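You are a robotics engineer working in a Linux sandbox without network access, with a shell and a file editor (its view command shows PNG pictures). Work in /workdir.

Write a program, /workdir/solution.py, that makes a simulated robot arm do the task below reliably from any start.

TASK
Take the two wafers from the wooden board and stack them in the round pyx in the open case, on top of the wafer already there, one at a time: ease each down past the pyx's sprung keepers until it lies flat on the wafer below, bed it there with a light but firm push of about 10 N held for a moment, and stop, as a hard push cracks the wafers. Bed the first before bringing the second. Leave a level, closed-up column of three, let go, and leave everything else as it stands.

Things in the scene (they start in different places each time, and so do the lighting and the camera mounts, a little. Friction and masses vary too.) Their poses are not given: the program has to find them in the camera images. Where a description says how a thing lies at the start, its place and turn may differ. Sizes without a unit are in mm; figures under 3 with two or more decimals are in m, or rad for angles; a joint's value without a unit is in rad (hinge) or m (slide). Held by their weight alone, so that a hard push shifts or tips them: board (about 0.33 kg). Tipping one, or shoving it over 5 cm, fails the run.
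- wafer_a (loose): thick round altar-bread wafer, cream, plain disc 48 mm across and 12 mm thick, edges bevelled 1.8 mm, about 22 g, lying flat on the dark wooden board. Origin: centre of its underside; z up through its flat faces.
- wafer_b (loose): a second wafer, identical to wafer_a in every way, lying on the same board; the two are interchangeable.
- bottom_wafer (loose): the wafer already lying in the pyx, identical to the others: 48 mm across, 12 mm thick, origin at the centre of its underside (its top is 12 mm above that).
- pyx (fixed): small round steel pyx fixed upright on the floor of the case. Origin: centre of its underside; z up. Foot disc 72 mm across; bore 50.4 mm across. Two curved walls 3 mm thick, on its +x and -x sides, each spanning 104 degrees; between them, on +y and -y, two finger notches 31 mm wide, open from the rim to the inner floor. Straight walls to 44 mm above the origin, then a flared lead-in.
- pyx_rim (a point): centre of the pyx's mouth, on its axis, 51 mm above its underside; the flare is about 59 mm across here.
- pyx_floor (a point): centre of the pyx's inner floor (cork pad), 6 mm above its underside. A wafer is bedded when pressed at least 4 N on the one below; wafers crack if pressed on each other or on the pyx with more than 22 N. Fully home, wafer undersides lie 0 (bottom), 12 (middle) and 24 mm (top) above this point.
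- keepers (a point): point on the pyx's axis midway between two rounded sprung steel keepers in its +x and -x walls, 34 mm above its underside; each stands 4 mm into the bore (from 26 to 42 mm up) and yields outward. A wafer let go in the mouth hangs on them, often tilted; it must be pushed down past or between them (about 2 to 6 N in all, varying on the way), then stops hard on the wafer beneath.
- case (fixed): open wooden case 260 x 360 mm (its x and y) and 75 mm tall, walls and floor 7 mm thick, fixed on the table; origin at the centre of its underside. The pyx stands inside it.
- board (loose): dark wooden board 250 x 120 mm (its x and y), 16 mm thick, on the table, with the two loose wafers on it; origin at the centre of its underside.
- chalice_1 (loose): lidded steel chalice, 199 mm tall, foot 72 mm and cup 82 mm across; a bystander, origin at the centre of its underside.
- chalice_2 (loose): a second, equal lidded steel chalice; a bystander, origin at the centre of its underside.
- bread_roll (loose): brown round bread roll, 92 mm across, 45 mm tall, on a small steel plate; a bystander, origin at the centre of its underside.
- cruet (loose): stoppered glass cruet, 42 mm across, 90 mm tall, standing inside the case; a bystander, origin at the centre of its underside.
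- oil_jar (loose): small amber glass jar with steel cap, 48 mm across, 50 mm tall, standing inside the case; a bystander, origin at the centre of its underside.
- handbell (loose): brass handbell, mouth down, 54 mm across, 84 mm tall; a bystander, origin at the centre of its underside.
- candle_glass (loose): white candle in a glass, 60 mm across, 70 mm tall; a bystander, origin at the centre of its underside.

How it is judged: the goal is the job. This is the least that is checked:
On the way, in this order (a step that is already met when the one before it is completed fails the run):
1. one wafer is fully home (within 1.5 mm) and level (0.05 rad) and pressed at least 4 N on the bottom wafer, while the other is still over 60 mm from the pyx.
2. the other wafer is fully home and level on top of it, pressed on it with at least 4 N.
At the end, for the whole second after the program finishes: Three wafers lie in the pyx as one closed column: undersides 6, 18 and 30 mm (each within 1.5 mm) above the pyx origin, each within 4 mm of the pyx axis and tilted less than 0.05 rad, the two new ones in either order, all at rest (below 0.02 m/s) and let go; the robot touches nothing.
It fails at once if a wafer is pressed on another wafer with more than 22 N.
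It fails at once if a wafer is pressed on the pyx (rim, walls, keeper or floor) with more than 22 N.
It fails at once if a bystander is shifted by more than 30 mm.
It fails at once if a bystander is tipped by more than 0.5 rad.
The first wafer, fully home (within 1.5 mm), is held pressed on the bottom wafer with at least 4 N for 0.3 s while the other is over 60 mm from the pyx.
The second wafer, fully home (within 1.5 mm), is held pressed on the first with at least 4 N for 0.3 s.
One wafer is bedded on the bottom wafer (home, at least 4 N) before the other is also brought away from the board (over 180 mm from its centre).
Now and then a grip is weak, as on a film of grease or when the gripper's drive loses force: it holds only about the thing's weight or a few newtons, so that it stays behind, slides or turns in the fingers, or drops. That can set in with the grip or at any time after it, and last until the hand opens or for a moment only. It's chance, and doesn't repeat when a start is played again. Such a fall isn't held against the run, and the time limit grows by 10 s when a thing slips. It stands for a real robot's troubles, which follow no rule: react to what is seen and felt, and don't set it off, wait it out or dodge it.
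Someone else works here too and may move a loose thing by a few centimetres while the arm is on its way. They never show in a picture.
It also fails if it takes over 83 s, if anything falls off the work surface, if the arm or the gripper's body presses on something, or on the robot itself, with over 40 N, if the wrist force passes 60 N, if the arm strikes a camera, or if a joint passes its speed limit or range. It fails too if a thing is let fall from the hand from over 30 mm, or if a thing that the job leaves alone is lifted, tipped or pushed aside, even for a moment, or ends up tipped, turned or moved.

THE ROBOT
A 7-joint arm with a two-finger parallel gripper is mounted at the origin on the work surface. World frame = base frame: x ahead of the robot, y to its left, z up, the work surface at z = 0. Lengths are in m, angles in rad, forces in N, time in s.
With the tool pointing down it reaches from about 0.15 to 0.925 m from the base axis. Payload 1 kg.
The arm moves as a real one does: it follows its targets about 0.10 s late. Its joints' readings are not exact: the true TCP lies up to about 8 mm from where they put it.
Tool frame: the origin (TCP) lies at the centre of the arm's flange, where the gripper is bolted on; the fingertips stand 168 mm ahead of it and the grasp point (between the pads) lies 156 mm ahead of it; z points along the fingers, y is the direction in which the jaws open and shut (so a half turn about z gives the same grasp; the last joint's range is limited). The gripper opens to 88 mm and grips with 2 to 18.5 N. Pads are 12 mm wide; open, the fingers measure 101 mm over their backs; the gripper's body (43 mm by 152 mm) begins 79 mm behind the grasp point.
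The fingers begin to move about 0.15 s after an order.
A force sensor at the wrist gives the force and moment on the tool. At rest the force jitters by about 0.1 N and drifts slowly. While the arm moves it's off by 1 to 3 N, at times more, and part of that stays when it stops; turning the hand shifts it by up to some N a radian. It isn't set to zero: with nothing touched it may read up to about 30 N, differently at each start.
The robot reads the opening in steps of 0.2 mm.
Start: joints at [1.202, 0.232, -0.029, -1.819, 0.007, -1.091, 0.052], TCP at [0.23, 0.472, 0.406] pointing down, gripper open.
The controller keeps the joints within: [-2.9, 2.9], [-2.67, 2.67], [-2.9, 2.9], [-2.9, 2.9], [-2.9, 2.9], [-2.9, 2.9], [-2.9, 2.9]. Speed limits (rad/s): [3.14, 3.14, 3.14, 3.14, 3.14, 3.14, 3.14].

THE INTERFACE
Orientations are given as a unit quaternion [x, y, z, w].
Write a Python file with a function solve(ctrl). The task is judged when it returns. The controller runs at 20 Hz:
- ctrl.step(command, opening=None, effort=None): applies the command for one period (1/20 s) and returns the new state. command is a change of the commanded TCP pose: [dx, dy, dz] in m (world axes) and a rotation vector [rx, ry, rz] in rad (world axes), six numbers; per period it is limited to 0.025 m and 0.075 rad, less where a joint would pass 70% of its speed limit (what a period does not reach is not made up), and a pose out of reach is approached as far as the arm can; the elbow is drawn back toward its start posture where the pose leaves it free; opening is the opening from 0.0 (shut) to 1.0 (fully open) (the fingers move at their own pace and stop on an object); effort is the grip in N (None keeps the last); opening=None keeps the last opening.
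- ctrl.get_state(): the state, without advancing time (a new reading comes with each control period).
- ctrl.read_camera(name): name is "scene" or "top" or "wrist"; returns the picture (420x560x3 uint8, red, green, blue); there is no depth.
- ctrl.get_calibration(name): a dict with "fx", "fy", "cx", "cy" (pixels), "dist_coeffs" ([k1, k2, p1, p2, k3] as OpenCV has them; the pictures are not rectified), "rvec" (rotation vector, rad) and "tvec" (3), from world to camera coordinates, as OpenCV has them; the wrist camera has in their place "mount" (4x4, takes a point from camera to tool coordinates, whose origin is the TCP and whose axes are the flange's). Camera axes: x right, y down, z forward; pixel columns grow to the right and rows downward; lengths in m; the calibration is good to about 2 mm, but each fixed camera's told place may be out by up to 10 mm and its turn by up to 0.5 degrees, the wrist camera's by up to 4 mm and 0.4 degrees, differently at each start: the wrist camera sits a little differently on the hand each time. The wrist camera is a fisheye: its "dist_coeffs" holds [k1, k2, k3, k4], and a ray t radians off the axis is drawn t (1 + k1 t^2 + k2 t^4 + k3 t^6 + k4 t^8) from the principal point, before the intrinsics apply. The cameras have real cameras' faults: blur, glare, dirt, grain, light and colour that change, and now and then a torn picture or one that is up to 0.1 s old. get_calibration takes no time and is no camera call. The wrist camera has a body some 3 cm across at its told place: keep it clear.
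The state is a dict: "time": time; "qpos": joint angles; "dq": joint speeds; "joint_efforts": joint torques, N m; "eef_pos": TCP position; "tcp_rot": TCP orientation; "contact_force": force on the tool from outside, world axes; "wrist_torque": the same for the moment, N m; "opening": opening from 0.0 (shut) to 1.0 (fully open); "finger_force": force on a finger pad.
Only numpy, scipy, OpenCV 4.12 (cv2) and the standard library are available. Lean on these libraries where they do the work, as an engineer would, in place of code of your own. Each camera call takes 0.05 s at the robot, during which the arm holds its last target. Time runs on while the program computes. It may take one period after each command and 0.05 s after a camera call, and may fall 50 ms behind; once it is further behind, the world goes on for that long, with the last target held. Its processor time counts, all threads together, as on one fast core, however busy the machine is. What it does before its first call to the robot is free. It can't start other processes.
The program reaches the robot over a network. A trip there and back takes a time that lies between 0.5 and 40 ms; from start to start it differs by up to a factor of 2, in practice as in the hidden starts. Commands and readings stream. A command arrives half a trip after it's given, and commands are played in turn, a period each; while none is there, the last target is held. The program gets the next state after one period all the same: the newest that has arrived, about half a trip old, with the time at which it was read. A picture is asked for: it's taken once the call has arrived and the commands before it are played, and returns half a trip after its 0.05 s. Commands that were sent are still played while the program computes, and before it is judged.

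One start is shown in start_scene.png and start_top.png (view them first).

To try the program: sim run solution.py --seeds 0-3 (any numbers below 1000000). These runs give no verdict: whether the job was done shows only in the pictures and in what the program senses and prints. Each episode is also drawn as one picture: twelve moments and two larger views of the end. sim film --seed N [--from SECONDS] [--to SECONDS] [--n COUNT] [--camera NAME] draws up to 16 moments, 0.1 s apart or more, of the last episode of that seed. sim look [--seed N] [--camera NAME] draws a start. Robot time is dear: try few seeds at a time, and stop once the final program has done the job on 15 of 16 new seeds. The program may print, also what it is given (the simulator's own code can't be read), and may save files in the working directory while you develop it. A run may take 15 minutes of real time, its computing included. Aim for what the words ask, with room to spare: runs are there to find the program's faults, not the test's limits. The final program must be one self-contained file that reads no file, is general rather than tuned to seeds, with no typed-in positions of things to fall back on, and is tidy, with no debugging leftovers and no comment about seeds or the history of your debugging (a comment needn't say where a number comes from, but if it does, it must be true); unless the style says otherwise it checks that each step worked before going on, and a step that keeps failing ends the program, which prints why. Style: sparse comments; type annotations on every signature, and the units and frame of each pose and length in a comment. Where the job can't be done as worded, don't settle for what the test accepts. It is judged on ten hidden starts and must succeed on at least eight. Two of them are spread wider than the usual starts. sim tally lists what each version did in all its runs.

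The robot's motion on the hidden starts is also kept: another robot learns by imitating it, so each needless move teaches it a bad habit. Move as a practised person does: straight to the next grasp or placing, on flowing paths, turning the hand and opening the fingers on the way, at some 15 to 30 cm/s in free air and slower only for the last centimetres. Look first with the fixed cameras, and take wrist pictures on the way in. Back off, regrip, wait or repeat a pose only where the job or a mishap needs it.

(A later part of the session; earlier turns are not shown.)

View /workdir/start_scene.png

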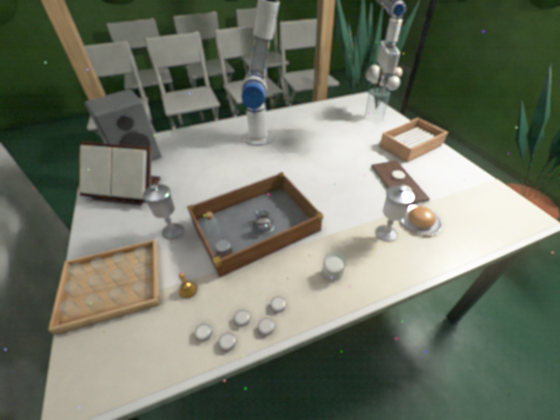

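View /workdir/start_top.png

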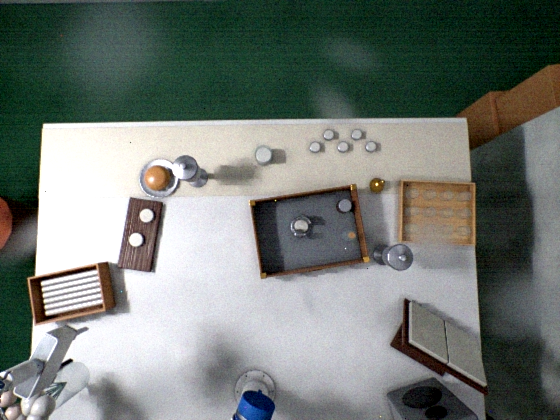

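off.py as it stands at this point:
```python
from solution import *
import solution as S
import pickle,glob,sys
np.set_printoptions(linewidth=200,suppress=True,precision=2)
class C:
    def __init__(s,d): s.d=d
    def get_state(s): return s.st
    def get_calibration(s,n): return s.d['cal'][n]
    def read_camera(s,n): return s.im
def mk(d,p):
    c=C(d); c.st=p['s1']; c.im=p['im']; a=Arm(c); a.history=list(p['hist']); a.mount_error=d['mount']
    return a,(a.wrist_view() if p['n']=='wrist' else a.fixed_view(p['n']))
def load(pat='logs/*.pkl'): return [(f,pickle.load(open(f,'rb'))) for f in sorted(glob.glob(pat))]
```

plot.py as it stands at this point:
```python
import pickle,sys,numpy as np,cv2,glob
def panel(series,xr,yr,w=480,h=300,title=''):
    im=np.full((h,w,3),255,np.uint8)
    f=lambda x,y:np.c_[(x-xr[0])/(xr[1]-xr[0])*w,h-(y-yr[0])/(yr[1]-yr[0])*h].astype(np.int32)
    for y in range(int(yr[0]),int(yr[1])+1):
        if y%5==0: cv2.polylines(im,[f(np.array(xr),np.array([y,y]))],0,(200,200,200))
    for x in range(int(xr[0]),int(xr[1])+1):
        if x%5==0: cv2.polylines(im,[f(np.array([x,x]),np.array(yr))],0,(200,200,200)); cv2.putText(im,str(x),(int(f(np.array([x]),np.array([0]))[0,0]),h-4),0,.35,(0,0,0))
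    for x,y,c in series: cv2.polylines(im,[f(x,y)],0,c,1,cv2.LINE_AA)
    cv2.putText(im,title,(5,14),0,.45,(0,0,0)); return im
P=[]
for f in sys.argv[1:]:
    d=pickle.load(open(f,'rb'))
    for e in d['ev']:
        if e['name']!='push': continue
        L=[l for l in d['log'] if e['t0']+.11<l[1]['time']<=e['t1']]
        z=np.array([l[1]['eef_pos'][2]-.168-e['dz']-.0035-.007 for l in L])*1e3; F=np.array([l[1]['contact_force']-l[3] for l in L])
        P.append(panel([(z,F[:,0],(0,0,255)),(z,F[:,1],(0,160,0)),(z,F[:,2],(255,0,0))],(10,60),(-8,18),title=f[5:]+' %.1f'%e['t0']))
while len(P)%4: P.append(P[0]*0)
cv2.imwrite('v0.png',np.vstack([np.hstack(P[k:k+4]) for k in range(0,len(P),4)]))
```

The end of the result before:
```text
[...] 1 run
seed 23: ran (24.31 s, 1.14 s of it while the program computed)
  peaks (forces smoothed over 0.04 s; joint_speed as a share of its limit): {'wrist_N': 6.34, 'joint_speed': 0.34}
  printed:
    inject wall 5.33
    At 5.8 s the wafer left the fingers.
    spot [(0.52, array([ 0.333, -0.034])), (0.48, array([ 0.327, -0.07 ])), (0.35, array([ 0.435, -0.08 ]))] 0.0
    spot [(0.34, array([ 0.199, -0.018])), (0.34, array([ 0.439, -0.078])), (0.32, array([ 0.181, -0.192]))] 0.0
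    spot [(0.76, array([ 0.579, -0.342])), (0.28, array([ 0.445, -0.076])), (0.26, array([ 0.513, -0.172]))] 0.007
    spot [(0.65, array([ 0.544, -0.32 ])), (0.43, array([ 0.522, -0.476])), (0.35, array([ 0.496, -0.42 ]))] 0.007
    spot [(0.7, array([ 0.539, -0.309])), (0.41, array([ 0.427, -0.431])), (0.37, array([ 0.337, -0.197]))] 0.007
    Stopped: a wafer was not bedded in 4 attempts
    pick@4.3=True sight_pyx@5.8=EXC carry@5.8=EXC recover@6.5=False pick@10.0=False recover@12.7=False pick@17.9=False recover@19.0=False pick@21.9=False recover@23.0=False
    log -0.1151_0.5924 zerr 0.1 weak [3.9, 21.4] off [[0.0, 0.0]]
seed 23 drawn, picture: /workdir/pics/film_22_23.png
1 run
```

```bash
cd /workdir; sim film --seed 23 --from 5.3 --to 8.3 --n 16 --camera top; python3 - <<'E'
from off import *
d=pickle.load(open('logs/-0.1151_0.5924_drop.pkl','rb'))
I=[p['im'] for p in d['pics'] if p['phase']=='recover']
d=pickle.load(open('logs/-0.1251_0.5962_drop.pkl','rb'))
I+=[p['im'] for p in d['pics'] if p['phase']=='pick'][3:7]
cv2.imwrite('v1.png',np.vstack([np.hstack(I[k:k+3]) for k in (0,3,6)])[:,:,::-1])
E
python3 plot.py logs/*_drop.pkl
```

View /workdir/v1.png

View /workdir/pics/part_7_23.png

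View /workdir/v0.png

```text
picture: /workdir/pics/part_7_23.png
```

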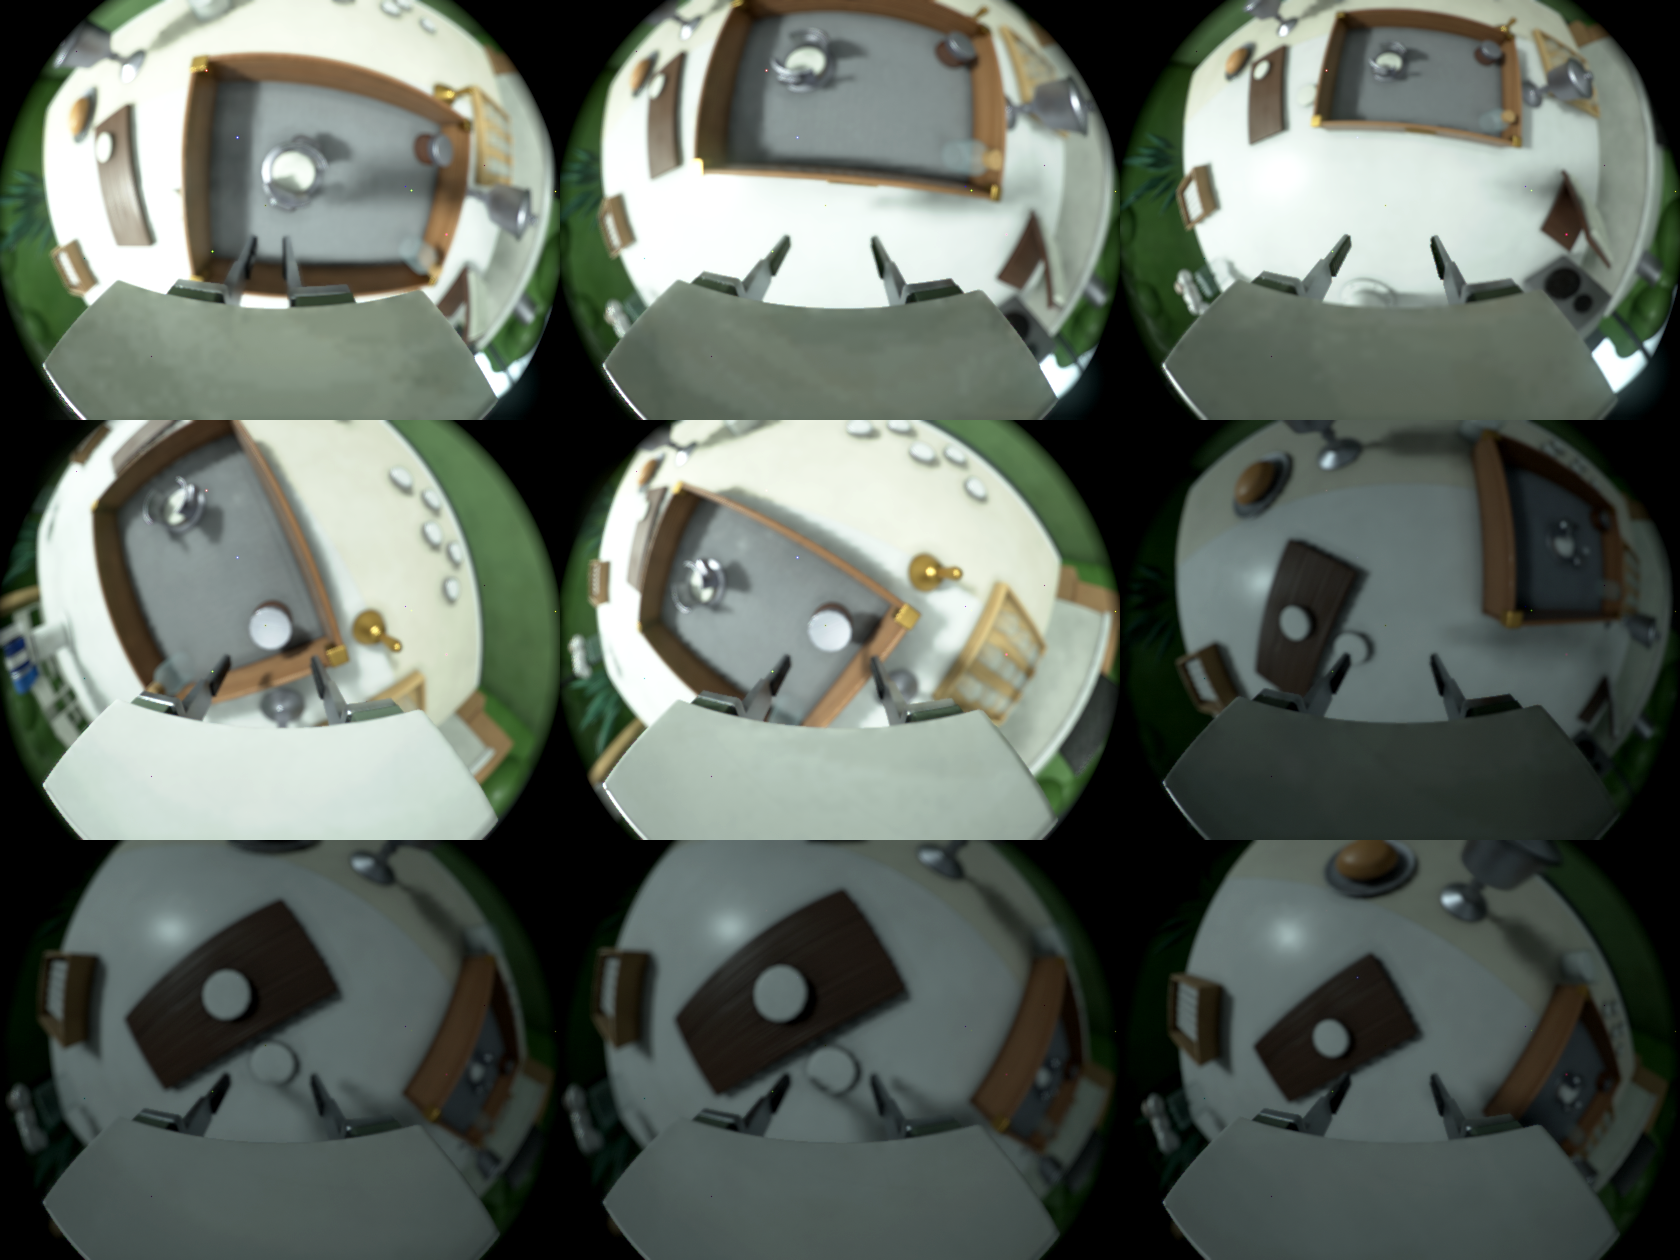

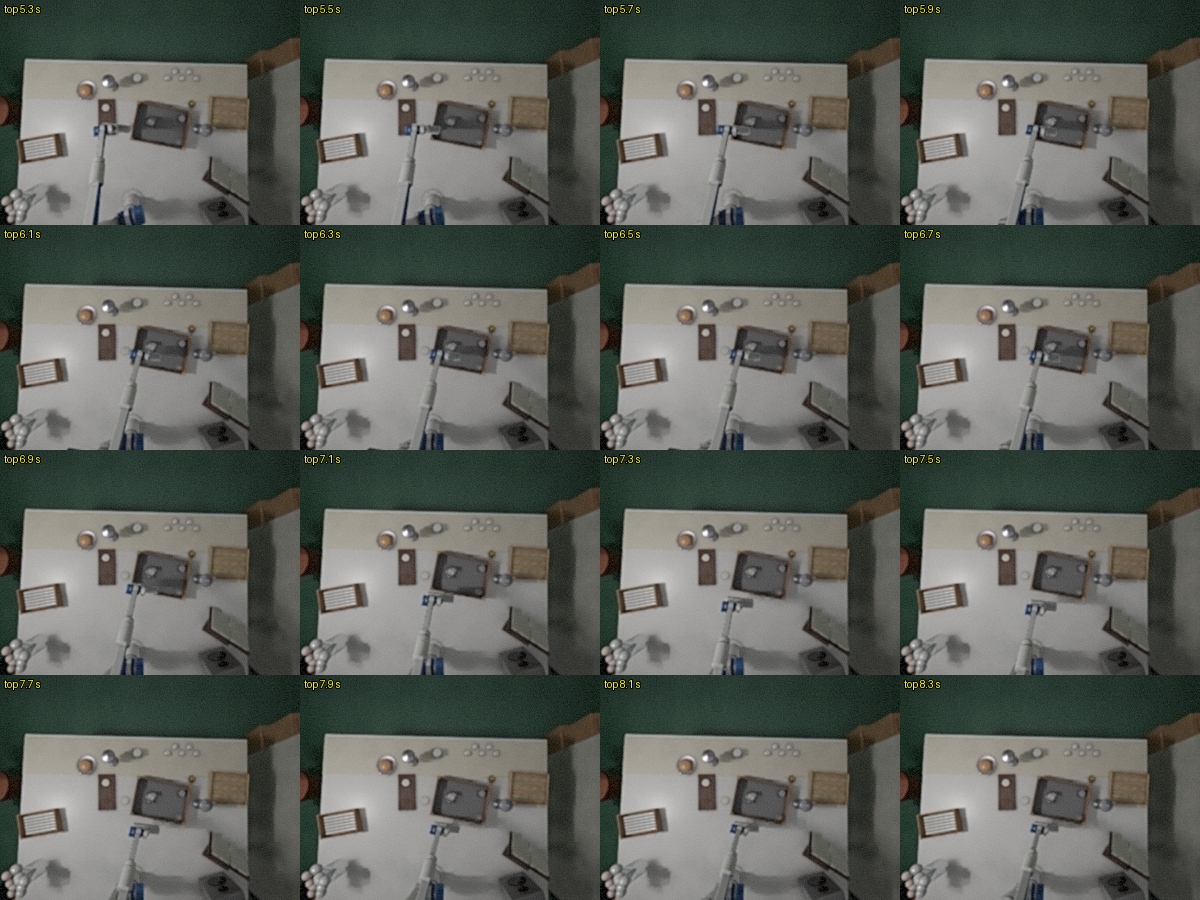

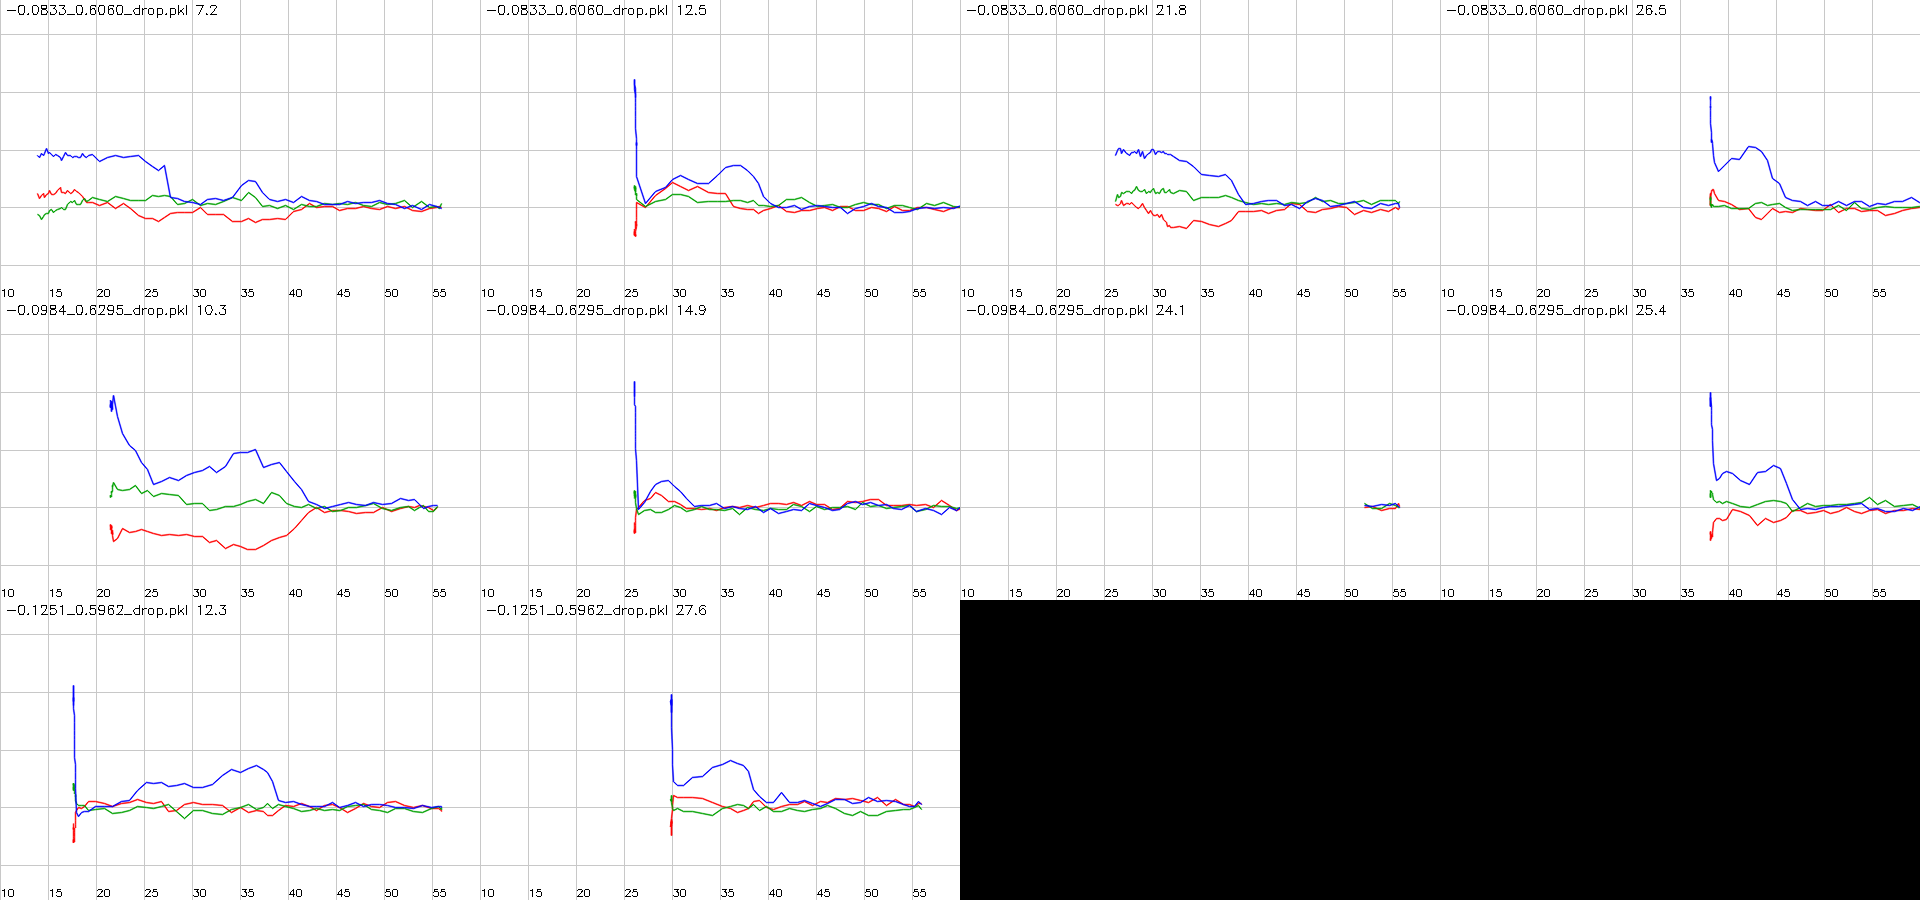

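```bash
cd /workdir; cat > e4.py <<'E'
from off import *
rows=[]
for f in sys.argv[1:]:
    d=pickle.load(open(f,'rb'))
    ev=[e for e in d['ev'] if e['name']=='sight_pyx' and e['r']!='EXC'][0]; P=[p for p in d['pics'] if p['phase']=='sight_pyx' and ev['t0']<p['s1']['time']<=ev['t1']]
    I=[]
    for p in P[-3:]:
        a,v=mk(d,p); s=PyxSight(v,a.hand_mask(v),ev['pyx'],.007+p['dz'],.02)
        print(f,ev['yaw'],(s.centre-ev['pyx'])*1e3,[(round(m[0]),(m[1]-ev['pyx'])*1e3) for m in [s.match(ev['pyx'],ev['yaw']+k,10,.0005) for k in(-.13,-.065,0,.065,.13)]])
        pl=v.plan(ev['pyx'],.007+.051+p['dz'],200,.0003,ev['yaw']); lo,hi=np.percentile(pl,[1,85]); im=cv2.cvtColor(np.clip((pl-lo)/(hi-lo)*230,0,255).astype(np.uint8),8)
        cv2.circle(im,(200,200),108,(0,0,255)); I.append(im)
    rows.append(np.hstack(I))
cv2.imwrite('v0.png',np.vstack(rows))
E
python3 e4.py logs/0.518_-0.069.pkl logs/-0.0984_0.6295_drop.pkl; sim film --seed 21 --from 9.3 --to 13.3 --n 4 --camera wrist;python3 -c "
import cv2,numpy as np
a=cv2.imread('pics/part_8_21.png')
cv2.imwrite('v1.png',np.hstack([cv2.resize(a[y+195:y+285,x+248:x+338],None,fx=5.3,fy=5.3,interpolation=cv2.INTER_CUBIC) for y in (0,450) for x in (0,600)]))
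"
```

View /workdir/v0.png

View /workdir/v1.png

```text
logs/0.518_-0.069.pkl 0.13089969389957457 [ 0.  -2.5] [(170, array([-0.5, -0.5])), (194, array([-0.5, -0.5])), (213, array([-1. , -0.5])), (222, array([-1.,  0.])), (206, array([ 0., -1.]))]
logs/0.518_-0.069.pkl 0.13089969389957457 [0. 0.] [(158, array([-2., -1.])), (158, array([-2. , -1.5])), (190, array([-0.5, -2. ])), (232, array([-1. , -1.5])), (213, array([-2., -1.]))]
logs/0.518_-0.069.pkl 0.13089969389957457 [-2.5 -2.5] [(156, array([-1.5, -1.5])), (164, array([-2., -2.])), (196, array([-1.5, -1. ])), (243, array([-1.5, -2.5])), (199, array([-1.5, -2.5]))]
logs/-0.0984_0.6295_drop.pkl -0.5235987755982987 [0. 0.] [(202, array([-2. , -2.5])), (195, array([-0.5, -3. ])), (200, array([0.5, 0. ])), (201, array([0.5, 0.5])), (204, array([0. , 0.5]))]
logs/-0.0984_0.6295_drop.pkl -0.5235987755982987 [0. 0.] [(202, array([0., 0.])), (219, array([-1.,  0.])), (207, array([-0.5,  0.5])), (198, array([0. , 0.5])), (187, array([-1.,  0.]))]
logs/-0.0984_0.6295_drop.pkl -0.5235987755982987 [0. 0.] [(178, array([-1. ,  0.5])), (198, array([-1.5,  0. ])), (178, array([0., 0.])), (158, array([-1.,  0.])), (148, array([-1.5, -0.5]))]
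picture: /workdir/pics/part_8_21.png
```

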